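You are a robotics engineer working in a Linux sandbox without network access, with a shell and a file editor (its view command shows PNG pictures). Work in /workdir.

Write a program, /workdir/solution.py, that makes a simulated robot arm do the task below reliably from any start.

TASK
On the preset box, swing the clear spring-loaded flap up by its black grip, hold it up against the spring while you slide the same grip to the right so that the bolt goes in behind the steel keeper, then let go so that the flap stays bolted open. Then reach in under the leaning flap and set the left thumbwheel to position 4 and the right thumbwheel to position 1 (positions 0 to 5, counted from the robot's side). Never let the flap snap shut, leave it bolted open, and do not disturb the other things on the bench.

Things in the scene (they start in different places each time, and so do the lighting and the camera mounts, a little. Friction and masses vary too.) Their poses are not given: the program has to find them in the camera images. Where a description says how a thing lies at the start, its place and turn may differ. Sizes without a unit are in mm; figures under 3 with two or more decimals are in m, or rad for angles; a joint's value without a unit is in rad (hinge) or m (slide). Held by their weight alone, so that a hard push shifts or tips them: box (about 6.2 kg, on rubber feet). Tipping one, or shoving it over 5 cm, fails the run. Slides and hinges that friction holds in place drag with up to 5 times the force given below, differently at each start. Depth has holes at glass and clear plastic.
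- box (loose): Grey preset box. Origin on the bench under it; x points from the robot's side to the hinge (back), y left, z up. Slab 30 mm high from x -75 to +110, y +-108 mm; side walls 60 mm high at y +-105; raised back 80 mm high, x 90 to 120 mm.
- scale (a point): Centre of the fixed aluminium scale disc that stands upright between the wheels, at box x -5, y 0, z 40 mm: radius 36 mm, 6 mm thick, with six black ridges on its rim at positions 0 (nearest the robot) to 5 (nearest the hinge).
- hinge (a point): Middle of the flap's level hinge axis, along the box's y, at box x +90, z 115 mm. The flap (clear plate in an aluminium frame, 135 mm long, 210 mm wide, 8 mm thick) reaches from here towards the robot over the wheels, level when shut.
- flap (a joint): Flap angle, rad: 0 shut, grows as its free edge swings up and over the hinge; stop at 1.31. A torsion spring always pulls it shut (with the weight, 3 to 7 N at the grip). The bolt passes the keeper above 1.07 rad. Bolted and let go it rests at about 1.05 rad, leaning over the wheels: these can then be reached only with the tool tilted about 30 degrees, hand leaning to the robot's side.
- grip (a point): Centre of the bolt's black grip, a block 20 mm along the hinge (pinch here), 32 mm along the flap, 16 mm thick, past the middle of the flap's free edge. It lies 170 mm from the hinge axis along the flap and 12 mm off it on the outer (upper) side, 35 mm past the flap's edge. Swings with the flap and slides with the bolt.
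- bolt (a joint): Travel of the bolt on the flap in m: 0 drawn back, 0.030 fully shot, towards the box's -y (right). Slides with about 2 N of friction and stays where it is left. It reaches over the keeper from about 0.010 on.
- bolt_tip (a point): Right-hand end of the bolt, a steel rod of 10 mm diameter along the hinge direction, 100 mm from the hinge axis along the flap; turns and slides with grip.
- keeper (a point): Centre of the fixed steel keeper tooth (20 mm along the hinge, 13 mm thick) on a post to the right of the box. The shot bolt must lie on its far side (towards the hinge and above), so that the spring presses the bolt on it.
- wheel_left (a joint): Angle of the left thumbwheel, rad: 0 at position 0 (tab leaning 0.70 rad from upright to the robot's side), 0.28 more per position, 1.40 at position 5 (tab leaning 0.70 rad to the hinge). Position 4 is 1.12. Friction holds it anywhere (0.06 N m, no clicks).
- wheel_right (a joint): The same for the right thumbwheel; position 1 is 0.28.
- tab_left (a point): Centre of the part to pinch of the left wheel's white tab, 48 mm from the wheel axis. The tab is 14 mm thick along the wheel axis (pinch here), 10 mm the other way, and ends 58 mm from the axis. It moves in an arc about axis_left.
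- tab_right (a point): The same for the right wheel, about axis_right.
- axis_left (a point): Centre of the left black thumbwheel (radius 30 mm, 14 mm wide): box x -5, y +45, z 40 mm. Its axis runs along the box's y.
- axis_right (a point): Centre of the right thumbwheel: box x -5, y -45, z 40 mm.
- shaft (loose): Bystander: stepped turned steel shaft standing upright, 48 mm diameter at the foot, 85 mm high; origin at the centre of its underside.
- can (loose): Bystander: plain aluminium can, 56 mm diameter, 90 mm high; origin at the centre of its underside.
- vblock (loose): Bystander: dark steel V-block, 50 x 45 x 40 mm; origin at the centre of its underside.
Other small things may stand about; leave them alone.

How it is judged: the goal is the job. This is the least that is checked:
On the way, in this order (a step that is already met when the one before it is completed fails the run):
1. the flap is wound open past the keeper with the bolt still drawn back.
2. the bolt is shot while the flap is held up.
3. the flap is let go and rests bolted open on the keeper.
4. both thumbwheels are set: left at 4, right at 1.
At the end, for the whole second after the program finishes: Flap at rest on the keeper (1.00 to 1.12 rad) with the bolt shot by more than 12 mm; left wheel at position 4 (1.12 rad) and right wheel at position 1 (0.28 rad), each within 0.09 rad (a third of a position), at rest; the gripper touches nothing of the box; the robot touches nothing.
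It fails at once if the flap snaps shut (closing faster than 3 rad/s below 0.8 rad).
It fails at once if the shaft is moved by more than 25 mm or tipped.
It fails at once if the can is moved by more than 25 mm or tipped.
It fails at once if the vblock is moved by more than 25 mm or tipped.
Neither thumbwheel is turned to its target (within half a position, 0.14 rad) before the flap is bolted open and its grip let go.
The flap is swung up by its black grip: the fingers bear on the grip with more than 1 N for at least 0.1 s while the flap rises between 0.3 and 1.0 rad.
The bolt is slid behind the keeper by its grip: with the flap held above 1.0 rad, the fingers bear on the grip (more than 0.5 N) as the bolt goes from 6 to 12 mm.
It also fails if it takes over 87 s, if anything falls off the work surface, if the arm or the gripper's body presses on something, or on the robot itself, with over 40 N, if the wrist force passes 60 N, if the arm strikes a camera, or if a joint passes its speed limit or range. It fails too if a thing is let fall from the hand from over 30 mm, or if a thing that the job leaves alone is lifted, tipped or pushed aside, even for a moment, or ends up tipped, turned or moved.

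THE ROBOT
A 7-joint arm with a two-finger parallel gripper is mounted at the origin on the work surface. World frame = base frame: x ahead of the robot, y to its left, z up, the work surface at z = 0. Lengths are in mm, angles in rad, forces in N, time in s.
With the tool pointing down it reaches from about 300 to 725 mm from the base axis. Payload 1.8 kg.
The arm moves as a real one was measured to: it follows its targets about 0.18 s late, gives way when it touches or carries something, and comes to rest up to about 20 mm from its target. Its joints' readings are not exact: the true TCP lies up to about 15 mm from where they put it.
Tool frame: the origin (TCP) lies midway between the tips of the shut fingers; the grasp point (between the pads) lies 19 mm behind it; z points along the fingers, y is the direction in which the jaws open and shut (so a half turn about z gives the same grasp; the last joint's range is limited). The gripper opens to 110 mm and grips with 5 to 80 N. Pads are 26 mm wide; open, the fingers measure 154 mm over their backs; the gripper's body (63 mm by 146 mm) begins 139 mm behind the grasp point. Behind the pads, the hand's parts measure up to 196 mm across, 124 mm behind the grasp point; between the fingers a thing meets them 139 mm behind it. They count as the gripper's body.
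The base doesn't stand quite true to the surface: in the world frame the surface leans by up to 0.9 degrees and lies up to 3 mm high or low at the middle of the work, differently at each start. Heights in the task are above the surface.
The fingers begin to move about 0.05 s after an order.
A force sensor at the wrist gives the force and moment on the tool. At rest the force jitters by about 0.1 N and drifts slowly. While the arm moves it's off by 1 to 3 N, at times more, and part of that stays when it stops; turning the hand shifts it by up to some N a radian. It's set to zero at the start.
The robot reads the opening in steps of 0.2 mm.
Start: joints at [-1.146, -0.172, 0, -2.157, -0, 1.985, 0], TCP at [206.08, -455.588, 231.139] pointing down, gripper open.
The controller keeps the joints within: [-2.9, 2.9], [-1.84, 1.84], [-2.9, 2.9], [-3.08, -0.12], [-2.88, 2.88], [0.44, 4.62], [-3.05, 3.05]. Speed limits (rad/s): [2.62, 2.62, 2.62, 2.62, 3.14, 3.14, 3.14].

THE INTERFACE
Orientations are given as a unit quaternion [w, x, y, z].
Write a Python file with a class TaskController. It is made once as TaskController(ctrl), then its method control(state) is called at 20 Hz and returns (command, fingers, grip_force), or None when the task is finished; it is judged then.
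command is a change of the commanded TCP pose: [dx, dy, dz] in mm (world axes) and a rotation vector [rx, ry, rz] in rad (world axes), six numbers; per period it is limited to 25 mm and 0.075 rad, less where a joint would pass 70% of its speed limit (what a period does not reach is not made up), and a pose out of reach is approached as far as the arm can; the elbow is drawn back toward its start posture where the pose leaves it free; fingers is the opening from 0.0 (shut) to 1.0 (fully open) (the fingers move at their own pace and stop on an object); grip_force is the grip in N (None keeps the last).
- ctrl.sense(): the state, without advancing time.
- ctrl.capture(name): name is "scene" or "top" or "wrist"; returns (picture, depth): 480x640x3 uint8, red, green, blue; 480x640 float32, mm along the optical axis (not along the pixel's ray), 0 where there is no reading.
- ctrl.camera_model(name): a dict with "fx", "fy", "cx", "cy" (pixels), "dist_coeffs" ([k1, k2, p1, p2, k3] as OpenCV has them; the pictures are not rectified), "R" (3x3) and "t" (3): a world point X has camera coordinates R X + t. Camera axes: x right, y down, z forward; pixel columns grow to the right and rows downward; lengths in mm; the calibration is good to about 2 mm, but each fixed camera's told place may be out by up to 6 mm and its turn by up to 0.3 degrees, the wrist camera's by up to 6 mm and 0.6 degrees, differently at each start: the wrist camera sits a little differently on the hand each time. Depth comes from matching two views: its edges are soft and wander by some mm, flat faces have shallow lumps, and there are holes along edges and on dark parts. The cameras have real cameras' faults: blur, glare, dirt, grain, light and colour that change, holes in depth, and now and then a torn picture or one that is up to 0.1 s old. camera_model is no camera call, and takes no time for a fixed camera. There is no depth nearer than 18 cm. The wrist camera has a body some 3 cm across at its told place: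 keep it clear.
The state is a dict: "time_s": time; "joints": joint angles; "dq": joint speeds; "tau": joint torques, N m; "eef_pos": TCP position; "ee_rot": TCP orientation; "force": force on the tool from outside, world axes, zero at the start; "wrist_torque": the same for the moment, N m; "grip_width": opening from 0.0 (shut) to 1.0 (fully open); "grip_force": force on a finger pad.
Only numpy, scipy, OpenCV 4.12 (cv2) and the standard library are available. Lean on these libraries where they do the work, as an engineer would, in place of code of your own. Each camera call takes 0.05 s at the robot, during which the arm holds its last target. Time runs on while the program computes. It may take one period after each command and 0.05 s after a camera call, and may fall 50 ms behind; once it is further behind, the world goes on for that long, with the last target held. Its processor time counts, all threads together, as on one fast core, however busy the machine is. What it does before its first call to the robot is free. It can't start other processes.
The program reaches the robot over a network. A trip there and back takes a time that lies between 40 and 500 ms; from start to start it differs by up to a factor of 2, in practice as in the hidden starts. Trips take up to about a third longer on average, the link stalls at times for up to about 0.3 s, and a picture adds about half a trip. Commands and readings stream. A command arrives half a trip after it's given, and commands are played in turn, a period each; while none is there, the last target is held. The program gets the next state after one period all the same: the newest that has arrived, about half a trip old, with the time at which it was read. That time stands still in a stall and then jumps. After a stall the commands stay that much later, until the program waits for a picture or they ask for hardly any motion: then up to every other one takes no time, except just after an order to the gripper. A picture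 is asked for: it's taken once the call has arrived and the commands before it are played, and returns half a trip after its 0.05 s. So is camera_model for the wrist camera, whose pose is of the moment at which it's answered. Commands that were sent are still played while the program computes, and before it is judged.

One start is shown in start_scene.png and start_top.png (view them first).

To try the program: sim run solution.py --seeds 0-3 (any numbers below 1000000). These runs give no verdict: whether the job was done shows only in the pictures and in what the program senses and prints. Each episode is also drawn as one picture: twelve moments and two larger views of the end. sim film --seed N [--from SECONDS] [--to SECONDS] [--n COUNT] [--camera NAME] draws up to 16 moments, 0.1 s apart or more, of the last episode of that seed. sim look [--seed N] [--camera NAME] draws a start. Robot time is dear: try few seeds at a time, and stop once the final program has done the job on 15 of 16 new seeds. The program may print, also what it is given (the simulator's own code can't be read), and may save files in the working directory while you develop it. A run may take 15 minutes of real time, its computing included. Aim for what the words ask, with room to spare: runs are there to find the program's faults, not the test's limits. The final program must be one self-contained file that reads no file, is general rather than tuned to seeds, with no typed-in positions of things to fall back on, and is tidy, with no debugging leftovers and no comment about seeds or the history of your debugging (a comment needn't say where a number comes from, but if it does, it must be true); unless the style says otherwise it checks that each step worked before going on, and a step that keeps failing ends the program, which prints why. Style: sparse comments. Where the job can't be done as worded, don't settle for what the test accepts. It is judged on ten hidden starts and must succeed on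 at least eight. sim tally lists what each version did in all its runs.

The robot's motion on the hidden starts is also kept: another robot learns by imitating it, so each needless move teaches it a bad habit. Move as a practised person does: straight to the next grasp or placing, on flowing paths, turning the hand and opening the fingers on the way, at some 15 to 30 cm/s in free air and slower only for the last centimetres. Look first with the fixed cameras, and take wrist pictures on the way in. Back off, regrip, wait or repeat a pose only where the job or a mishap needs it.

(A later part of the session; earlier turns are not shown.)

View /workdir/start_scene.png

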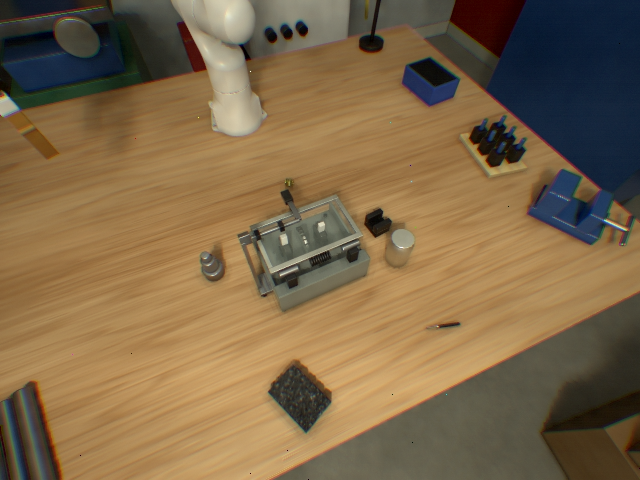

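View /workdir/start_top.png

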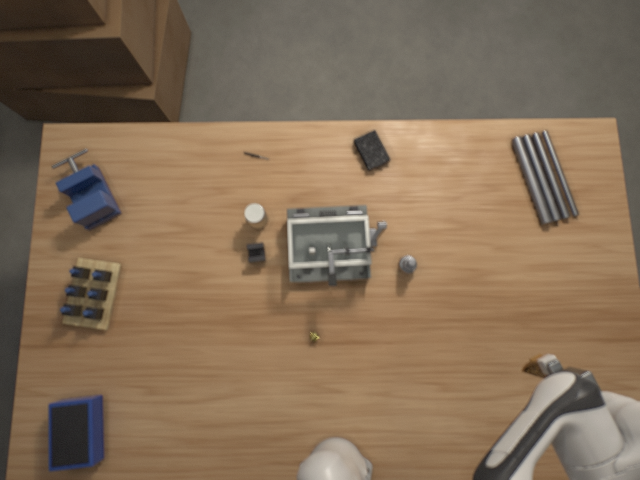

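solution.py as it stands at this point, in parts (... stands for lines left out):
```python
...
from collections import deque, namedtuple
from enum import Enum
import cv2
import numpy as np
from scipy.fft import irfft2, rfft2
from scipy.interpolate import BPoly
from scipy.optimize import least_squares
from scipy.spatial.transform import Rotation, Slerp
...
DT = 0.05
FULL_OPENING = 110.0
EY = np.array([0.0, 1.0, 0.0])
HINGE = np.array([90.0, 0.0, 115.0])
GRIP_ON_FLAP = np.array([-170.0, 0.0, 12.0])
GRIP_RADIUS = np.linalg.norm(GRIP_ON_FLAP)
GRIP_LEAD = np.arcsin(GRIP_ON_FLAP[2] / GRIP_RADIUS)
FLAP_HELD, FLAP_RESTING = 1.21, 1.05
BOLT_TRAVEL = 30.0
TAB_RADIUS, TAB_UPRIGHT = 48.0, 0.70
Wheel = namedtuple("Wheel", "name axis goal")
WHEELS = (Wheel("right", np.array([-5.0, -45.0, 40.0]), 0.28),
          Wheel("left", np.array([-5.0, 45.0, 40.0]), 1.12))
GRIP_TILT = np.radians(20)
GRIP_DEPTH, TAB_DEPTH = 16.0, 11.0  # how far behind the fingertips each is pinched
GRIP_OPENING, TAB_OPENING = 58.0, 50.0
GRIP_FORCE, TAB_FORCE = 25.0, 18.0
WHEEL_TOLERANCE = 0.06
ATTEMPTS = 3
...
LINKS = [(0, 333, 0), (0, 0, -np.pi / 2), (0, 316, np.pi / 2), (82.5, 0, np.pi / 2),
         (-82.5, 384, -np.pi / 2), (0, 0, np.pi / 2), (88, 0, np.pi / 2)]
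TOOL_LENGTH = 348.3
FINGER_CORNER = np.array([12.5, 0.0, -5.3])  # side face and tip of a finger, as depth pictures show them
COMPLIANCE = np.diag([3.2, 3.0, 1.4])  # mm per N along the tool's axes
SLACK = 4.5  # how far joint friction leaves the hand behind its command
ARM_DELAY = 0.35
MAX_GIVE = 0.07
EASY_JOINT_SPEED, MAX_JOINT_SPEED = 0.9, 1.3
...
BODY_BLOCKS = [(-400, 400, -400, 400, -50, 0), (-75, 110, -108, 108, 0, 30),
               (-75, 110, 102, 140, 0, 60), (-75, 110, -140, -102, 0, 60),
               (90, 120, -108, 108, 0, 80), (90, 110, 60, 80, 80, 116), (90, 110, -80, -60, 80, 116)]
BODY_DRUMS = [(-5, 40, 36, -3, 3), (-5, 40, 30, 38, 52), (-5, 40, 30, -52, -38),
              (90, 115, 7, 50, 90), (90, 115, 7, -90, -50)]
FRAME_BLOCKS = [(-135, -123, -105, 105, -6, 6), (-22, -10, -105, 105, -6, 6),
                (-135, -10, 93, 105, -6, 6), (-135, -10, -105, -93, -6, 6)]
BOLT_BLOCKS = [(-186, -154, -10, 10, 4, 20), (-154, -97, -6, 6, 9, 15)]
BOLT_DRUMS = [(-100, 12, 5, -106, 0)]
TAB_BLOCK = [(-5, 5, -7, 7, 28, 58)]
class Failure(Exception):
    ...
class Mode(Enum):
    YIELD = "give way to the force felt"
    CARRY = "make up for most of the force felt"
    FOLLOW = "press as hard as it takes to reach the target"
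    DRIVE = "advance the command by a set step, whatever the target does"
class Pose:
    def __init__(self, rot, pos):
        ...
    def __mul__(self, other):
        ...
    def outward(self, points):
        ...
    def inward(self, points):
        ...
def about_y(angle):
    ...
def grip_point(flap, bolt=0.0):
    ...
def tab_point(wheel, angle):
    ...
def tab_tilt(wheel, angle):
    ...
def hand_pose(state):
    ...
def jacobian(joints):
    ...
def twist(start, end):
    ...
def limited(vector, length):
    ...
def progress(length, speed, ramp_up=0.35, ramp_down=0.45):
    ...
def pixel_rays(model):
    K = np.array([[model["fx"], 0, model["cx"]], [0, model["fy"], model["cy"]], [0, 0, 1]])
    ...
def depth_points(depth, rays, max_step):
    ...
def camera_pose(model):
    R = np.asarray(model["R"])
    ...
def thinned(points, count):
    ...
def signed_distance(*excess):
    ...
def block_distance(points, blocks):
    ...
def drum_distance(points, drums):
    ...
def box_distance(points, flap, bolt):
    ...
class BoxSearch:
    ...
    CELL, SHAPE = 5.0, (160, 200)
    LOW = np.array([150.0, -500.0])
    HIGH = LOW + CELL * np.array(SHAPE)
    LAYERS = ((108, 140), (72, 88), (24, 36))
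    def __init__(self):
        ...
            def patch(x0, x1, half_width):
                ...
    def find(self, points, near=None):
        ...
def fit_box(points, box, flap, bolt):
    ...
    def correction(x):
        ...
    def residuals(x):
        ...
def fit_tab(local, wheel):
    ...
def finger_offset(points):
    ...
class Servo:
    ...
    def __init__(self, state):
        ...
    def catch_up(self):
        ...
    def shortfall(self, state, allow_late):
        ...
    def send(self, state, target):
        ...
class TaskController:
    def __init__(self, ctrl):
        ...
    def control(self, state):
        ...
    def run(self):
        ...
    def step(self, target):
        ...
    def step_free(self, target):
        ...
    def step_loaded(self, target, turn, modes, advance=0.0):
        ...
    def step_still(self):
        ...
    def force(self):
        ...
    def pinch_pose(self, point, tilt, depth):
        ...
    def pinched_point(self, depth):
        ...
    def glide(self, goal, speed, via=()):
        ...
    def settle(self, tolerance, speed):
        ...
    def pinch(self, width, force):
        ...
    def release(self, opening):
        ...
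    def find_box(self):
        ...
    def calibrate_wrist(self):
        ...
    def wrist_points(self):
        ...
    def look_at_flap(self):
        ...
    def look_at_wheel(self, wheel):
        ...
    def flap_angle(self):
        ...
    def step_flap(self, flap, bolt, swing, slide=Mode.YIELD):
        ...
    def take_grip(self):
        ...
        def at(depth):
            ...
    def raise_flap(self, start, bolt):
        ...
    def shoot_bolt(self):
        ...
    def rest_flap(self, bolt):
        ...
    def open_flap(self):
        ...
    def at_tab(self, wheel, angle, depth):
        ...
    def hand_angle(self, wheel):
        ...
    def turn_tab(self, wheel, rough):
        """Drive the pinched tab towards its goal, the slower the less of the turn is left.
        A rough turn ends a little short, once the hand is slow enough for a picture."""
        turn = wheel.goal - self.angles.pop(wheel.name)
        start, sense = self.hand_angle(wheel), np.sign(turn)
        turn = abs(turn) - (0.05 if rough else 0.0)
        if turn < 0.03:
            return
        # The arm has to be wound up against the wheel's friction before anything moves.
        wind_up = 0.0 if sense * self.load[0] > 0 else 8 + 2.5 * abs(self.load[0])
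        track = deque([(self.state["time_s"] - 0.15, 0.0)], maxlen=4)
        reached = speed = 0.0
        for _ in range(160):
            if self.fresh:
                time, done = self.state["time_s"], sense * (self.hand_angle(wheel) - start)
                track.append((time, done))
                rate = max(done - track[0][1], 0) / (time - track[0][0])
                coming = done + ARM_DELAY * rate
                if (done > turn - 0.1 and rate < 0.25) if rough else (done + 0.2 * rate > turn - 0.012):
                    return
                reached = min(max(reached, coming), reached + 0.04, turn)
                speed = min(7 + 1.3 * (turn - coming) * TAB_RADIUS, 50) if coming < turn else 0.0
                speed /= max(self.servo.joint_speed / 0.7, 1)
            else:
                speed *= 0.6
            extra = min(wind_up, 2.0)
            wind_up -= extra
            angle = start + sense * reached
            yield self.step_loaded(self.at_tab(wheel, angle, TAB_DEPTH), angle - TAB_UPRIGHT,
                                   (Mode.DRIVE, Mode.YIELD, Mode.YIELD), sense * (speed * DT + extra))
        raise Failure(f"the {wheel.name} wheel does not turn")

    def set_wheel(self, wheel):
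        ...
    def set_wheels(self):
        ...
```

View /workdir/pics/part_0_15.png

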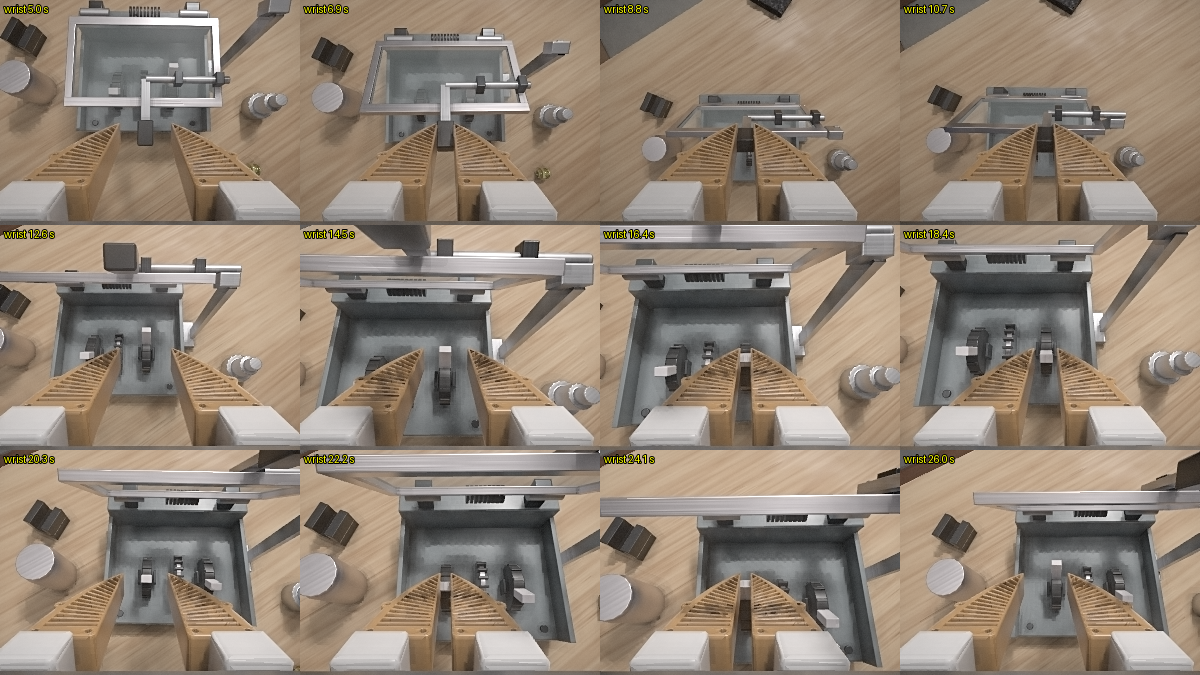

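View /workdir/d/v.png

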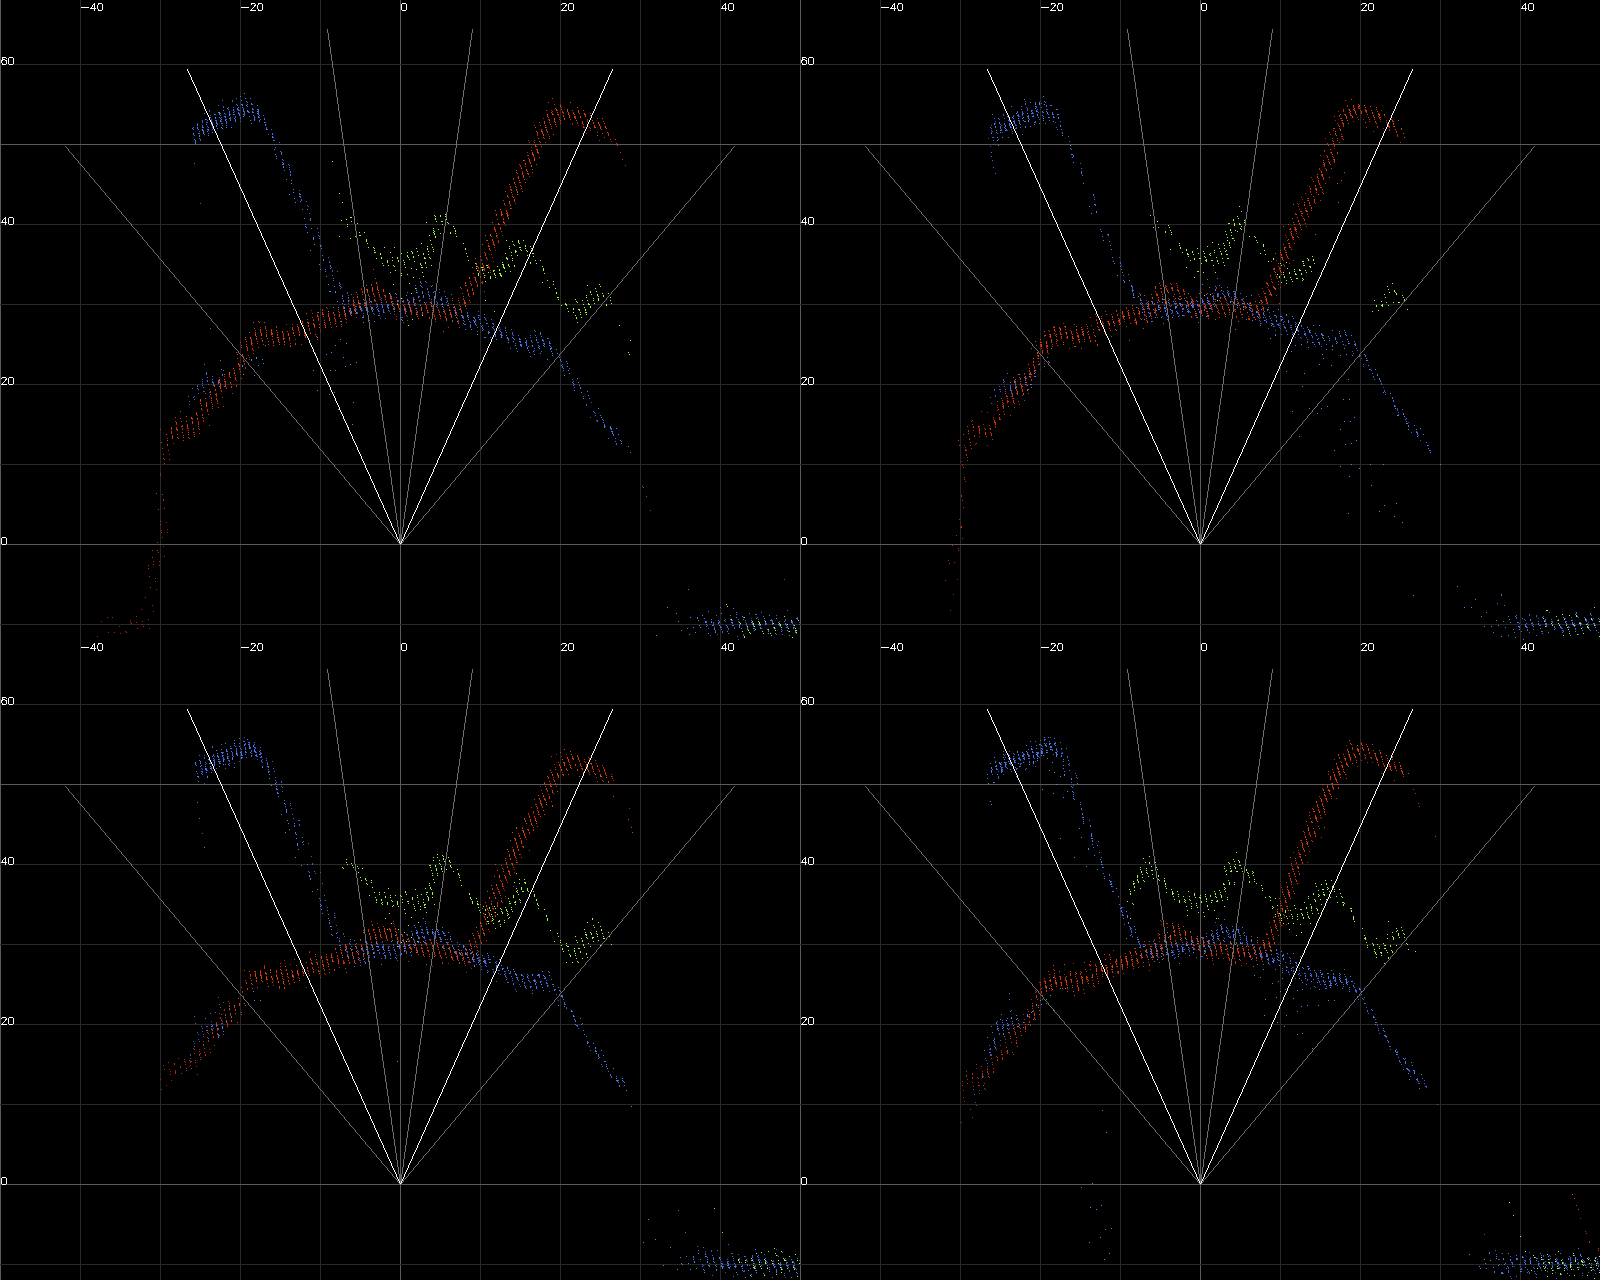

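```bash
cd /workdir; sed -i 's/speed = min(7 + 1.3/speed = min(6 + 1.3/' solution.py; cat solution.py; awk 'length>120' solution.py
```

```text
"""Bolt the preset box's flap open, then set its two thumbwheels. Units: mm, rad, N, s."""
from collections import deque, namedtuple
from enum import Enum

import cv2
import numpy as np
from scipy.fft import irfft2, rfft2
from scipy.interpolate import BPoly
from scipy.optimize import least_squares
from scipy.spatial.transform import Rotation, Slerp

cv2.setNumThreads(1)

DT = 0.05
FULL_OPENING = 110.0
EY = np.array([0.0, 1.0, 0.0])

HINGE = np.array([90.0, 0.0, 115.0])
GRIP_ON_FLAP = np.array([-170.0, 0.0, 12.0])
GRIP_RADIUS = np.linalg.norm(GRIP_ON_FLAP)
GRIP_LEAD = np.arcsin(GRIP_ON_FLAP[2] / GRIP_RADIUS)
FLAP_HELD, FLAP_RESTING = 1.21, 1.05
BOLT_TRAVEL = 30.0
TAB_RADIUS, TAB_UPRIGHT = 48.0, 0.70

Wheel = namedtuple("Wheel", "name axis goal")
WHEELS = (Wheel("right", np.array([-5.0, -45.0, 40.0]), 0.28),
          Wheel("left", np.array([-5.0, 45.0, 40.0]), 1.12))

GRIP_TILT = np.radians(20)
GRIP_DEPTH, TAB_DEPTH = 16.0, 11.0  # how far behind the fingertips each is pinched
GRIP_OPENING, TAB_OPENING = 58.0, 50.0
GRIP_FORCE, TAB_FORCE = 25.0, 18.0
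WHEEL_TOLERANCE = 0.06
ATTEMPTS = 3

# The arm's modified Denavit-Hartenberg rows (a, d, alpha), and the TCP's place along its last axis.
LINKS = [(0, 333, 0), (0, 0, -np.pi / 2), (0, 316, np.pi / 2), (82.5, 0, np.pi / 2),
         (-82.5, 384, -np.pi / 2), (0, 0, np.pi / 2), (88, 0, np.pi / 2)]
TOOL_LENGTH = 348.3
FINGER_CORNER = np.array([12.5, 0.0, -5.3])  # side face and tip of a finger, as depth pictures show them
COMPLIANCE = np.diag([3.2, 3.0, 1.4])  # mm per N along the tool's axes
SLACK = 4.5  # how far joint friction leaves the hand behind its command
ARM_DELAY = 0.35
MAX_GIVE = 0.07
EASY_JOINT_SPEED, MAX_JOINT_SPEED = 0.9, 1.3

# Blocks are (x0, x1, y0, y1, z0, z1); drums lie along y and are (x, z, radius, y0, y1).
# The side walls are thickened outward, so that a fit cannot mistake their inner face for the outer.
BODY_BLOCKS = [(-400, 400, -400, 400, -50, 0), (-75, 110, -108, 108, 0, 30),
               (-75, 110, 102, 140, 0, 60), (-75, 110, -140, -102, 0, 60),
               (90, 120, -108, 108, 0, 80), (90, 110, 60, 80, 80, 116), (90, 110, -80, -60, 80, 116)]
BODY_DRUMS = [(-5, 40, 36, -3, 3), (-5, 40, 30, 38, 52), (-5, 40, 30, -52, -38),
              (90, 115, 7, 50, 90), (90, 115, 7, -90, -50)]
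FRAME_BLOCKS = [(-135, -123, -105, 105, -6, 6), (-22, -10, -105, 105, -6, 6),
                (-135, -10, 93, 105, -6, 6), (-135, -10, -105, -93, -6, 6)]
BOLT_BLOCKS = [(-186, -154, -10, 10, 4, 20), (-154, -97, -6, 6, 9, 15)]
BOLT_DRUMS = [(-100, 12, 5, -106, 0)]
TAB_BLOCK = [(-5, 5, -7, 7, 28, 58)]


class Failure(Exception):
    pass


class Mode(Enum):
    YIELD = "give way to the force felt"
    CARRY = "make up for most of the force felt"
    FOLLOW = "press as hard as it takes to reach the target"
    DRIVE = "advance the command by a set step, whatever the target does"


class Pose:
    def __init__(self, rot, pos):
        self.rot, self.pos = rot, np.asarray(pos, float)

    def __mul__(self, other):
        return Pose(self.rot * other.rot, self.outward(other.pos))

    def outward(self, points):
        return points @ self.rot.as_matrix().T + self.pos

    def inward(self, points):
        return (points - self.pos) @ self.rot.as_matrix()


def about_y(angle):
    c, s = np.cos(angle), np.sin(angle)
    return np.array([[c, 0, s], [0, 1, 0], [-s, 0, c]])


def grip_point(flap, bolt=0.0):
    return HINGE + about_y(flap) @ GRIP_ON_FLAP - bolt * EY


def tab_point(wheel, angle):
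    return wheel.axis + about_y(angle - TAB_UPRIGHT) @ [0, 0, TAB_RADIUS]


def tab_tilt(wheel, angle):
    """Over the right wheel the camera has to lean clear of the raised grip."""
    return np.radians(30 + 10 * max(angle - 0.8, 0) if wheel.name == "right" else 31)


def hand_pose(state):
    return Pose(Rotation.from_quat(state["ee_rot"], scalar_first=True), state["eef_pos"])


def jacobian(joints):
    """TCP twist (m, rad) per joint motion."""
    rot, pos, axes, origins = np.eye(3), np.zeros(3), [], []
    for (a, d, alpha), q in zip(LINKS, joints):
        c, s, ca, sa = np.cos(q), np.sin(q), np.cos(alpha), np.sin(alpha)
        pos = pos + rot @ [a, -d * sa, d * ca]
        rot = rot @ [[c, -s, 0], [s * ca, c * ca, -sa], [s * sa, c * sa, ca]]
        axes.append(rot[:, 2])
        origins.append(pos)
    return np.c_[np.cross(axes, pos + TOOL_LENGTH * rot[:, 2] - origins) / 1000, axes].T


def twist(start, end):
    return np.r_[(end.pos - start.pos) / 1000, (end.rot * start.rot.inv()).as_rotvec()]


def limited(vector, length):
    return vector * length / max(np.linalg.norm(vector), length)


def progress(length, speed, ramp_up=0.35, ramp_down=0.45):
    """Share of a move done after each period, for a smooth start and stop."""
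    duration = max(length / speed + (ramp_up + ramp_down) / 2, 0.4)
    t = np.arange(DT / 2, duration, DT)
    ease = np.clip([t / ramp_up, (duration - t) / ramp_down], 0, 1)
    rate = np.prod(np.sin(ease * np.pi / 2) ** 2, axis=0)
    return np.minimum(np.cumsum(rate) / rate.sum(), 1.0)


def pixel_rays(model):
    K = np.array([[model["fx"], 0, model["cx"]], [0, model["fy"], model["cy"]], [0, 0, 1]])
    v, u = np.mgrid[:480, :640].astype(np.float32)
    xy = cv2.undistortPoints(np.dstack([u, v]).reshape(-1, 1, 2), K, np.asarray(model["dist_coeffs"]))
    return np.dstack([xy.reshape(480, 640, 2), np.ones_like(u)])


def depth_points(depth, rays, max_step):
    """Camera-frame points, without the smeared ones along edges."""
    kernel = np.ones((3, 3), np.uint8)
    nearest = cv2.erode(np.where(depth > 0, depth, np.float32(1e5)), kernel)
    good = (depth > 0) & (cv2.dilate(depth, kernel) - nearest < max_step)
    return (rays * depth[..., None]).reshape(-1, 3).compress(good.ravel(), axis=0)


def camera_pose(model):
    R = np.asarray(model["R"])
    return Pose(Rotation.from_matrix(R.T), -R.T @ model["t"])


def thinned(points, count):
    return points[np.linspace(0, len(points) - 1, min(count, len(points))).astype(int)]


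def signed_distance(*excess):
    outside = np.sqrt(sum(np.maximum(e, 0) ** 2 for e in excess))
    return (outside + np.minimum(np.maximum.reduce(excess), 0)).min(axis=0)


def block_distance(points, blocks):
    b = np.array(blocks, float)[:, :, None]
    return signed_distance(*(np.maximum(b[:, 2 * i] - points[:, i], points[:, i] - b[:, 2 * i + 1])
                             for i in range(3)))


def drum_distance(points, drums):
    x, z, radius, y0, y1 = np.array(drums, float).T[:, :, None]
    return signed_distance(np.sqrt((points[:, 0] - x) ** 2 + (points[:, 2] - z) ** 2) - radius,
                           np.maximum(y0 - points[:, 1], points[:, 1] - y1))


def box_distance(points, flap, bolt):
    on_flap = (points - HINGE) @ about_y(flap)
    on_bolt = on_flap + bolt * EY
    return np.minimum.reduce([block_distance(points, BODY_BLOCKS), drum_distance(points, BODY_DRUMS),
                              block_distance(on_flap, FRAME_BLOCKS),
                              block_distance(on_bolt, BOLT_BLOCKS), drum_distance(on_bolt, BOLT_DRUMS)])


class BoxSearch:
    """Finds the shut box by matching three height layers seen from above."""
    CELL, SHAPE = 5.0, (160, 200)
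    LOW = np.array([150.0, -500.0])
    HIGH = LOW + CELL * np.array(SHAPE)
    LAYERS = ((108, 140), (72, 88), (24, 36))

    def __init__(self):
        X, Y = np.meshgrid(*(np.fft.fftfreq(n, 1 / n) * self.CELL for n in self.SHAPE), indexing="ij")
        self.spectra = {}
        for yaw in np.radians(np.arange(-72, 73, 3)):
            x, y = X * np.cos(yaw) + Y * np.sin(yaw), Y * np.cos(yaw) - X * np.sin(yaw)

            def patch(x0, x1, half_width):
                return (x >= x0) & (x <= x1) & (abs(y) <= half_width)

            flap = patch(-45, 82, 105) & ~patch(-33, 68, 93) | patch(-96, -45, 10)
            template = np.array([flap, patch(98, 120, 108), patch(-75, -50, 100)], np.float32)
            self.spectra[yaw] = rfft2(template / template.sum()).conj()

    def find(self, points, near=None):
        points = points[np.all((points[:, :2] > self.LOW) & (points[:, :2] < self.HIGH), axis=1)]
        bench = thinned(points[abs(points[:, 2]) < 35], 2000)
        if len(bench) < 200:
            return 0.0, None
        plane = np.array([0, 0, np.median(bench[:, 2])])
        for band in (12, 5):
            flat = bench[abs(bench[:, 2] - bench[:, :2] @ plane[:2] - plane[2]) < band]
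            plane = np.linalg.lstsq(np.c_[flat[:, :2], np.ones(len(flat))], flat[:, 2], rcond=None)[0]
        height = points[:, 2] - points[:, :2] @ plane[:2] - plane[2]
        i, j = ((points[:, :2] - self.LOW) / self.CELL).astype(int).T
        grid = np.zeros((3, *self.SHAPE), np.float32)
        for layer, (low, high) in enumerate(self.LAYERS):
            inside = (height > low) & (height < high)
            grid[layer, i[inside], j[inside]] = 1
        seen = rfft2(grid)
        best = 0.0, None
        for yaw, spectrum in self.spectra.items():
            if near is not None and abs(yaw - near.rot.as_rotvec()[2]) > 0.11:
                continue
            _, score, _, (col, row) = cv2.minMaxLoc(irfft2((seen * spectrum).sum(axis=0)))
            if score > best[0]:
                xy = self.LOW + (np.array([row, col]) + 0.5) * self.CELL
                best = score, Pose(Rotation.from_euler("z", yaw), [*xy, xy @ plane[:2] + plane[2]])
        return best


def fit_box(points, box, flap, bolt):
    """Refine the box's pose on world points; also gives the share of them that lie on it."""
    local = box.inward(points[::3])
    half_width = np.where(local[:, 2] > 20, 120, 90)
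    local = local[(abs(local[:, 0] - 10) < 135) & (abs(local[:, 1]) < half_width)]
    if len(local) < 1000:
        return box, 0.0
    # One point per cell, and few on the wide level faces, so that the thin parts count.
    cells = np.round(local / 2.5).astype(np.int64) @ [1, 1 << 10, 1 << 20]
    local = local[np.unique(cells, return_index=True)[1]]
    level = (local[:, 2] < 8) | (abs(local[:, 2] - 30) < 6)
    local = np.vstack([thinned(local[level], 200), thinned(local[~level], 700)])

    def correction(x):
        return Pose(Rotation.from_rotvec(x[3:] / 100), x[:3])

    def residuals(x):
        return box_distance(correction(x).inward(local), flap, bolt)

    rough = least_squares(residuals, np.zeros(6), loss="soft_l1", f_scale=4, max_nfev=7)
    fine = least_squares(residuals, rough.x, loss="cauchy", f_scale=1, max_nfev=7)
    return box * correction(fine.x), np.mean(abs(fine.fun) < 2)


def fit_tab(local, wheel):
    """The wheel's angle from box-frame points, or None if its tab is not seen."""
    p = local - wheel.axis
    radius = np.hypot(p[:, 0], p[:, 2])
    p = thinned(p[(abs(p[:, 1]) < 5.5) & (radius > 35) & (radius < 62) & (p[:, 2] > 15)], 150)
    if len(p) < 12:
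        return None
    angles = np.arange(-0.1, 1.5, 0.01)
    turned = np.vstack([p @ about_y(a - TAB_UPRIGHT) for a in angles])
    distance = block_distance(turned, TAB_BLOCK).reshape(len(angles), -1)
    cost = np.log1p((distance / 1.5) ** 2).mean(axis=1)
    if np.mean(abs(distance[cost.argmin()]) < 2) < 0.6:
        return None
    return angles[cost < cost.min() + 0.03].mean()


def finger_offset(points):
    """How far the open fingers appear from their true place, given tool-frame points; None if unseen."""
    offsets = []
    for side in (1, -1):
        x, y, z = (points * [1, side, 1]).T
        finger = (abs(y - 62) < 20) & (abs(x) < 25) & (z < 15)
        if finger.sum() < 150:
            continue
        pad = np.median(y[finger & (y < np.percentile(y[finger], 5) + 1.5)])
        front = finger & (y > pad + 3)
        if front.sum() < 30:
            continue
        tip = np.percentile(z[finger & (abs(y - pad) < 1.2)], 99)
        offsets.append([np.percentile(x[front], 80), side * (pad - FULL_OPENING / 2), tip])
    if not offsets:
        return None
    offset = np.mean(offsets, axis=0) - FINGER_CORNER
    return limited(offset, 10) if np.linalg.norm(offset) < 16 else None


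class Servo:
    """Makes the soft, late arm follow a target pose by leading it: with `slack` against joint friction,
    `bias` against its standing error and `push` against the load of a held part."""

    def __init__(self, state):
        self.target = self.wanted = self.sent = hand_pose(state)
        self.slack, self.bias, self.push, self.give = np.zeros((4, 3))
        self.joint_speed = 0.0
        self.catch_up()

    def catch_up(self):
        """Note that all commands so far have been played."""
        now = np.array([self.target.pos, self.bias + self.push])
        self.under_way, self.due = deque([now] * 5, maxlen=5), deque([now] * 7, maxlen=7)

    def shortfall(self, state, allow_late):
        """How much more lead the arm needs than it has; discounted while it moves fast."""
        gaps = np.array(self.due).sum(axis=1) - state["eef_pos"] - self.bias - self.push
        gap = min(gaps, key=np.linalg.norm) if allow_late else gaps[-1]
        speed = np.linalg.norm(self.due[-1][0] - self.due[-2][0]) / DT
        return gap / (1 + (speed / 110) ** 2)

    def send(self, state, target):
        self.due.append(self.due[-1] + 0.45 * (self.under_way[0] - self.due[-1]))
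        self.under_way.append(np.array([target.pos, self.bias + self.push]))
        wanted = Pose(target.rot, target.pos + self.slack + self.bias + self.push)

        # Near a singular posture the hand may turn by a few degrees rather than whip the joints round.
        J = jacobian(state["joints"])
        ahead = J.T @ np.linalg.solve(J @ J.T + 0.005 * np.eye(6), twist(hand_pose(state), self.sent))
        U, S, Vt = np.linalg.svd(jacobian(state["joints"] + ahead), full_matrices=False)
        weak, closeness = U[:, 5], max(1 - (S[5] / 0.12) ** 2, 0)
        self.give *= 1 - 0.05 * (1 - closeness) ** 2
        spared = closeness * (weak @ twist(self.wanted, wanted))
        self.give = limited(self.give - spared * weak[3:] / (weak[3:] @ weak[3:] + 0.01), MAX_GIVE)

        # What would be too fast for the joints is left for the next periods.
        move = twist(self.sent, Pose(Rotation.from_rotvec(self.give) * wanted.rot, wanted.pos))
        self.joint_speed = np.abs(move @ U / S @ Vt).max() / DT
        move /= max(1, self.joint_speed / MAX_JOINT_SPEED, np.linalg.norm(move[:3]) / 0.024)
        move[:3] *= 1000
        self.sent = Pose(Rotation.from_rotvec(move[3:]) * self.sent.rot, self.sent.pos + move[:3])
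        self.target, self.wanted = target, wanted
        return move


class TaskController:
    def __init__(self, ctrl):
        self.ctrl = ctrl
        self.search = BoxSearch()
        self.opening, self.squeeze = FULL_OPENING, GRIP_FORCE
        self.force_zero, self.load = np.zeros((2, 3))
        self.angles = {}
        self.state = None
        self.job = self.run()

    def control(self, state):
        self.fresh = self.state is None or state["time_s"] > self.state["time_s"] + 0.02
        self.state = state
< truncated lines 353-368 >
...f, target):
        return self.servo.send(self.state, target), self.opening / FULL_OPENING, self.squeeze

    def step_free(self, target):
        if np.linalg.norm(self.force()) > 20:
            raise Failure("the hand ran into something")
        servo = self.servo
        servo.slack = limited(servo.slack + 0.7 * (target.pos - servo.target.pos), SLACK)
        if self.fresh:
            servo.bias = limited(servo.bias + 0.14 * servo.shortfall(self.state, allow_late=True), 35)
        return self.step(target)

    def step_loaded(self, target, turn, modes, advance=0.0):
        """Move a held part. `self.load` is the force put on it, along the box's axes turned by `turn` about y;
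        `modes` says how it is found for each of them."""
        if np.linalg.norm(self.force()) > 35:
            raise Failure("the held part is jammed")
        axes = self.box.rot.as_matrix() @ about_y(turn)
        tool = target.rot.as_matrix()
        lead_per_newton = tool @ COMPLIANCE @ tool.T @ axes
        shortfall = self.servo.shortfall(self.state, allow_late=False)
        for i in (2, 1, 0):
            axis, stiffness = axes[:, i], 1 / (axes[:, i] @ lead_per_newton[:, i])
            felt = axis @ self.force()
            if modes[i] is Mode.DRIVE:
                moved = target.pos + lead_per_newton @ self.load - self.servo.target.pos - self.servo.push
                self.load[i] += stiffness * (advance - axis @ moved)
            elif not self.fresh:
                continue
            elif modes[i] is Mode.FOLLOW:
                self.load[i] += 0.25 * stiffness * (axis @ shortfall)
            elif modes[i] is Mode.CARRY:
                self.load[i] += 0.2 * (-0.65 * felt - self.load[i])
            else:
                self.load[i] += 0.05 * (felt - np.clip(felt, -2, 2))
        self.load = np.clip(self.load, -25, 25)
        self.servo.push = lead_per_newton @ self.load
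        return self.step(target)

    def step_still(self):
        return self.step(self.servo.target)

    def force(self):
        return self.state["force"] - self.force_zero

    def pinch_pose(self, point, tilt, depth):
        """Hand pose that has the box-frame point `depth` behind the fingertips."""
        rot = Rotation.from_euler("xy", [np.pi, -tilt])
        return self.box * Pose(rot, point + rot.apply([0, 0, depth]))

    def pinched_point(self, depth):
        return self.box.inward(hand_pose(self.state).outward(np.array([0, 0, -depth])))

    def glide(self, goal, speed, via=()):
        """Free move on a Bezier curve with the control points `via`."""
        start = self.servo.target
        curve = BPoly(np.array([start.pos, *via, goal.pos])[:, None], [0, 1])
        u = np.linspace(0, 1, 60)
        arc = np.r_[0, np.cumsum(np.linalg.norm(np.diff(curve(u), axis=0), axis=1))]
        turn = Slerp([0, 1], Rotation.concatenate([start.rot, goal.rot]))
        shares = np.r_[0, progress(arc[-1], speed, ramp_down=0.5)]
        tick, pace = 0.0, 1.0
        while tick < len(shares) - 1:
            tick += pace
            share = np.interp(tick, np.arange(len(shares)), shares)
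            yield self.step_free(Pose(turn(share), curve(np.interp(share * arc[-1], arc, u))))
            pace = np.clip(pace * np.sqrt(EASY_JOINT_SPEED / max(self.servo.joint_speed, 0.65)), 0.3, 1)

    def settle(self, tolerance, speed):
        """Wait until the hand is near its target and slow; the tolerance widens as the wait goes on."""
        last = self.state
        for i in range(50):
            yield self.step_free(self.servo.target)
            pos, time = self.state["eef_pos"], self.state["time_s"]
            if (np.linalg.norm(pos - self.servo.target.pos) < tolerance + 0.25 * i
                    and np.linalg.norm(pos - last["eef_pos"]) < speed * (time - last["time_s"])):
                return
            last = self.state
        raise Failure("the hand does not get to its target")

    def pinch(self, width, force):
        """Shut the fingers; tells whether a thing of that width is between them."""
        self.force_zero = self.state["force"]
        self.opening, self.squeeze = 0.0, force
        for _ in range(30):
            yield self.step_still()
            gap = self.state["grip_width"] * FULL_OPENING
            if gap < width + 3 and self.state["grip_force"] > 0.6 * force:
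                return gap > width - 6
        return False

    def release(self, opening):
        """Ease the load off as the fingers open, so that the arm does not spring away."""
        servo = self.servo
        wound_up = servo.target.pos + servo.slack + servo.push - self.state["eef_pos"]
        servo.target = Pose(servo.target.rot, self.state["eef_pos"])
        servo.slack, self.load = np.zeros((2, 3))
        for i in range(40):
            servo.push = max(0.8 - 0.2 * i, 0) * wound_up
            if i == 3:
                self.opening = opening
            yield self.step_still()
            if i >= 4 and self.state["grip_width"] * FULL_OPENING > opening - 24:
                servo.catch_up()
                return
        raise Failure("the fingers did not open")

    # Seeing

    def find_box(self):
        for name in ("top", "scene") * 2:
            model = self.ctrl.camera_model(name)
            points = depth_points(self.ctrl.capture(name)[1], pixel_rays(model), 40)
            score, self.box = self.search.find(camera_pose(model).outward(points))
            if score > 0.4:
                return
        raise Failure("the box was not found")

    def calibrate_wrist(self):
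        model = self.ctrl.camera_model("wrist")
        hand, camera = hand_pose(self.ctrl.sense()), camera_pose(model)
        self.mount = Pose(hand.rot.inv() * camera.rot, hand.inward(camera.pos))
        self.rays = pixel_rays(model)
        for _ in range(ATTEMPTS):
            points = depth_points(self.ctrl.capture("wrist")[1], self.rays, 25)
            offset = finger_offset(self.mount.outward(points[points[:, 2] < 300]))
            if offset is not None:
                self.mount.pos -= offset
                return
        raise Failure("the wrist camera does not see the fingers")

    def wrist_points(self):
        depth = self.ctrl.capture("wrist")[1]
        self.state = self.ctrl.sense()
        self.servo.catch_up()
        p = self.mount.outward(depth_points(depth, self.rays, 9))
        on_fingers = ((p[:, 2] < 4) & (abs(p[:, 0]) < 17)
                      & (abs(p[:, 1]) > self.state["grip_width"] * FULL_OPENING / 2 - 1))
        return hand_pose(self.state).outward(p.compress(~on_fingers, axis=0))

    def look_at_flap(self):
        for _ in range(ATTEMPTS):
            points = self.wrist_points()
            score, rough = self.search.find(points[::2], near=self.box)
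            if score > 0.25:
                box, share = fit_box(points, rough, 0.0, 0.0)
                if share > 0.7:
                    self.box = box
                    return
        raise Failure("the wrist camera does not find the shut flap")

    def look_at_wheel(self, wheel):
        """Updates the box's pose and the angles of the wheels in sight; tells whether `wheel` is one."""
        for _ in range(ATTEMPTS):
            points = self.wrist_points()
            box, share = fit_box(points, self.box, FLAP_RESTING, BOLT_TRAVEL)
            local = box.inward(points)
            local = local.compress((abs(local[:, 0]) < 65) & (local[:, 2] > 55), axis=0)
            seen = {w.name: fit_tab(local, w) for w in WHEELS}
            if share > 0.7 and seen[wheel.name] is not None:
                self.box = box
                self.angles.update({name: a for name, a in seen.items() if a is not None})
                return True
        return False

    # The flap

    def flap_angle(self):
        arm = self.pinched_point(GRIP_DEPTH) - HINGE
        return np.arctan2(arm[2], -arm[0]) - GRIP_LEAD

    def step_flap(self, flap, bolt, swing, slide=Mode.YIELD):
        target = self.pinch_pose(grip_point(flap, bolt), GRIP_TILT, GRIP_DEPTH)
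        return self.step_loaded(target, flap + GRIP_LEAD, (Mode.YIELD, slide, swing))

    def take_grip(self):
        self.opening = GRIP_OPENING

        def at(depth):
            return self.pinch_pose(grip_point(0), GRIP_TILT, depth)

        via = [at(-120).pos]
        for _ in range(ATTEMPTS):
            yield from self.glide(at(-55), 280, via)
            yield from self.settle(15, 30)
            self.look_at_flap()
            yield from self.glide(at(GRIP_DEPTH), 130, [at(-25).pos])
            yield from self.settle(6, 40)
            if (yield from self.pinch(20, GRIP_FORCE)):
                return
            yield from self.release(GRIP_OPENING)
            via = []
        raise Failure("the flap's grip could not be pinched")

    def raise_flap(self, start, bolt):
        shares = progress((FLAP_HELD - start) * GRIP_RADIUS, 150)
        for i, share in enumerate(np.r_[shares, np.ones(60)]):
            # Aiming a little to the left keeps the bolt drawn back against its stop.
            yield self.step_flap(start + share * (FLAP_HELD - start), bolt * (1 - share) - 1.5 * share,
                                 Mode.CARRY if i < len(shares) + 8 else Mode.FOLLOW)
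            if i >= len(shares) - 1 and self.flap_angle() > FLAP_HELD - 0.07:
                return
        raise Failure("the flap did not rise past the keeper")

    def shoot_bolt(self):
        """Slide the grip to the right; gives the bolt's place in the box frame, or None if it is blocked."""
        start = -self.pinched_point(GRIP_DEPTH)[1]
        for i, share in enumerate(np.r_[progress(BOLT_TRAVEL, 60, 0.25, 0.25), np.ones(40)]):
            if i < 5:
                self.load[1] -= 0.8
            bolt = start + share * BOLT_TRAVEL
            modes = (Mode.FOLLOW, Mode.FOLLOW) if i > 6 else (Mode.CARRY, Mode.YIELD)
            yield self.step_flap(FLAP_HELD, bolt, *modes)
            travel = -self.pinched_point(GRIP_DEPTH)[1] - start
            if share > 0.999 and (travel > BOLT_TRAVEL - 4 or self.box.rot.apply(EY) @ self.force() > 18):
                break
        return bolt if travel > 20 else None

    def rest_flap(self, bolt):
        """Lower the flap until the keeper takes the spring's load; tells whether it did."""
        up = self.box.rot.apply(about_y(FLAP_RESTING) @ [0, 0, 1])
        recent = deque(maxlen=4)
        for flap in np.arange(FLAP_HELD, 0.7, -0.35 * DT):
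            yield self.step_flap(flap, bolt, Mode.FOLLOW)
            if not self.fresh:
                continue
            recent.append(self.flap_angle())
            if recent[-1] < 0.93:
                break
            if recent[-1] < 1.14 and flap < 1.0 and np.ptp(recent) < 0.01 and up @ self.force() > 1:
                return True
        return False

    def open_flap(self):
        yield from self.take_grip()
        flap, bolt = 0.0, 0.0
        for _ in range(ATTEMPTS):
            yield from self.raise_flap(flap, bolt)
            bolt = yield from self.shoot_bolt()
            if bolt is not None and (yield from self.rest_flap(bolt)):
                yield from self.release(GRIP_OPENING)
                return
            flap, bolt = min(self.flap_angle(), FLAP_HELD), -self.pinched_point(GRIP_DEPTH)[1]
        raise Failure("the bolt does not catch behind the keeper")

    # The wheels

    def at_tab(self, wheel, angle, depth):
        return self.pinch_pose(tab_point(wheel, angle), tab_tilt(wheel, angle), depth)

    def hand_angle(self, wheel):
        arm = self.pinched_point(TAB_DEPTH) - wheel.axis
        return np.arctan2(arm[0], arm[2]) + TAB_UPRIGHT

    def turn_tab(self, wheel, rough):
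        """Drive the pinched tab towards its goal, the slower the less of the turn is left.
        A rough turn ends a little short, once the hand is slow enough for a picture."""
        turn = wheel.goal - self.angles.pop(wheel.name)
        start, sense = self.hand_angle(wheel), np.sign(turn)
        turn = abs(turn) - (0.05 if rough else 0.0)
        if turn < 0.03:
            return
        # The arm has to be wound up against the wheel's friction before anything moves.
        wind_up = 0.0 if sense * self.load[0] > 0 else 8 + 2.5 * abs(self.load[0])
        track = deque([(self.state["time_s"] - 0.15, 0.0)], maxlen=4)
        reached = speed = 0.0
        for _ in range(160):
            if self.fresh:
                time, done = self.state["time_s"], sense * (self.hand_angle(wheel) - start)
                track.append((time, done))
                rate = max(done - track[0][1], 0) / (time - track[0][0])
                coming = done + ARM_DELAY * rate
                if (done > turn - 0.1 and rate < 0.25) if rough else (done + 0.2 * rate > turn - 0.012):
                    return
                reached = min(max(reached, coming), reached + 0.04, turn)
                speed = min(6 + 1.3 * (turn - coming) * TAB_RADIUS, 50) if coming < turn else 0.0
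                speed /= max(self.servo.joint_speed / 0.7, 1)
            else:
                speed *= 0.6
            extra = min(wind_up, 2.0)
            wind_up -= extra
            angle = start + sense * reached
            yield self.step_loaded(self.at_tab(wheel, angle, TAB_DEPTH), angle - TAB_UPRIGHT,
                                   (Mode.DRIVE, Mode.YIELD, Mode.YIELD), sense * (speed * DT + extra))
        raise Failure(f"the {wheel.name} wheel does not turn")

    def set_wheel(self, wheel):
        angle = self.angles[wheel.name]
        self.opening = TAB_OPENING
        yield from self.glide(self.at_tab(wheel, angle, TAB_DEPTH), 90, [self.at_tab(wheel, angle, -15).pos])
        yield from self.settle(5, 40)
        if (yield from self.pinch(14, TAB_FORCE)):
            yield from self.turn_tab(wheel, rough=True)
            if self.look_at_wheel(wheel):
                yield from self.turn_tab(wheel, rough=False)
        yield from self.release(TAB_OPENING)

    def set_wheels(self):
        wheel = WHEELS[0]
        via = [self.servo.target.pos + self.box.rot.apply([-100, 0, 15])]
        for _ in range(2 * ATTEMPTS + 1):
            yield from self.glide(self.at_tab(wheel, TAB_UPRIGHT, -40), 190, via)
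            yield from self.settle(15, 30)
            if not self.look_at_wheel(wheel):
                raise Failure(f"the {wheel.name} wheel's tab is not seen")
            unset = [w for w in WHEELS if abs(self.angles.get(w.name, np.inf) - w.goal) > WHEEL_TOLERANCE]
            if not unset:
                print("Done: flap bolted open;", ", ".join(f"{n} wheel at {a:.2f} rad" for n, a in self.angles.items()))
                return
            if wheel in unset:
                yield from self.set_wheel(wheel)
                unset.remove(wheel)
            via = [self.at_tab(w, TAB_UPRIGHT, -55).pos for w in (wheel, *unset)] if unset else []
            wheel = unset[0] if unset else wheel
        raise Failure("the wheels could not be set")
```

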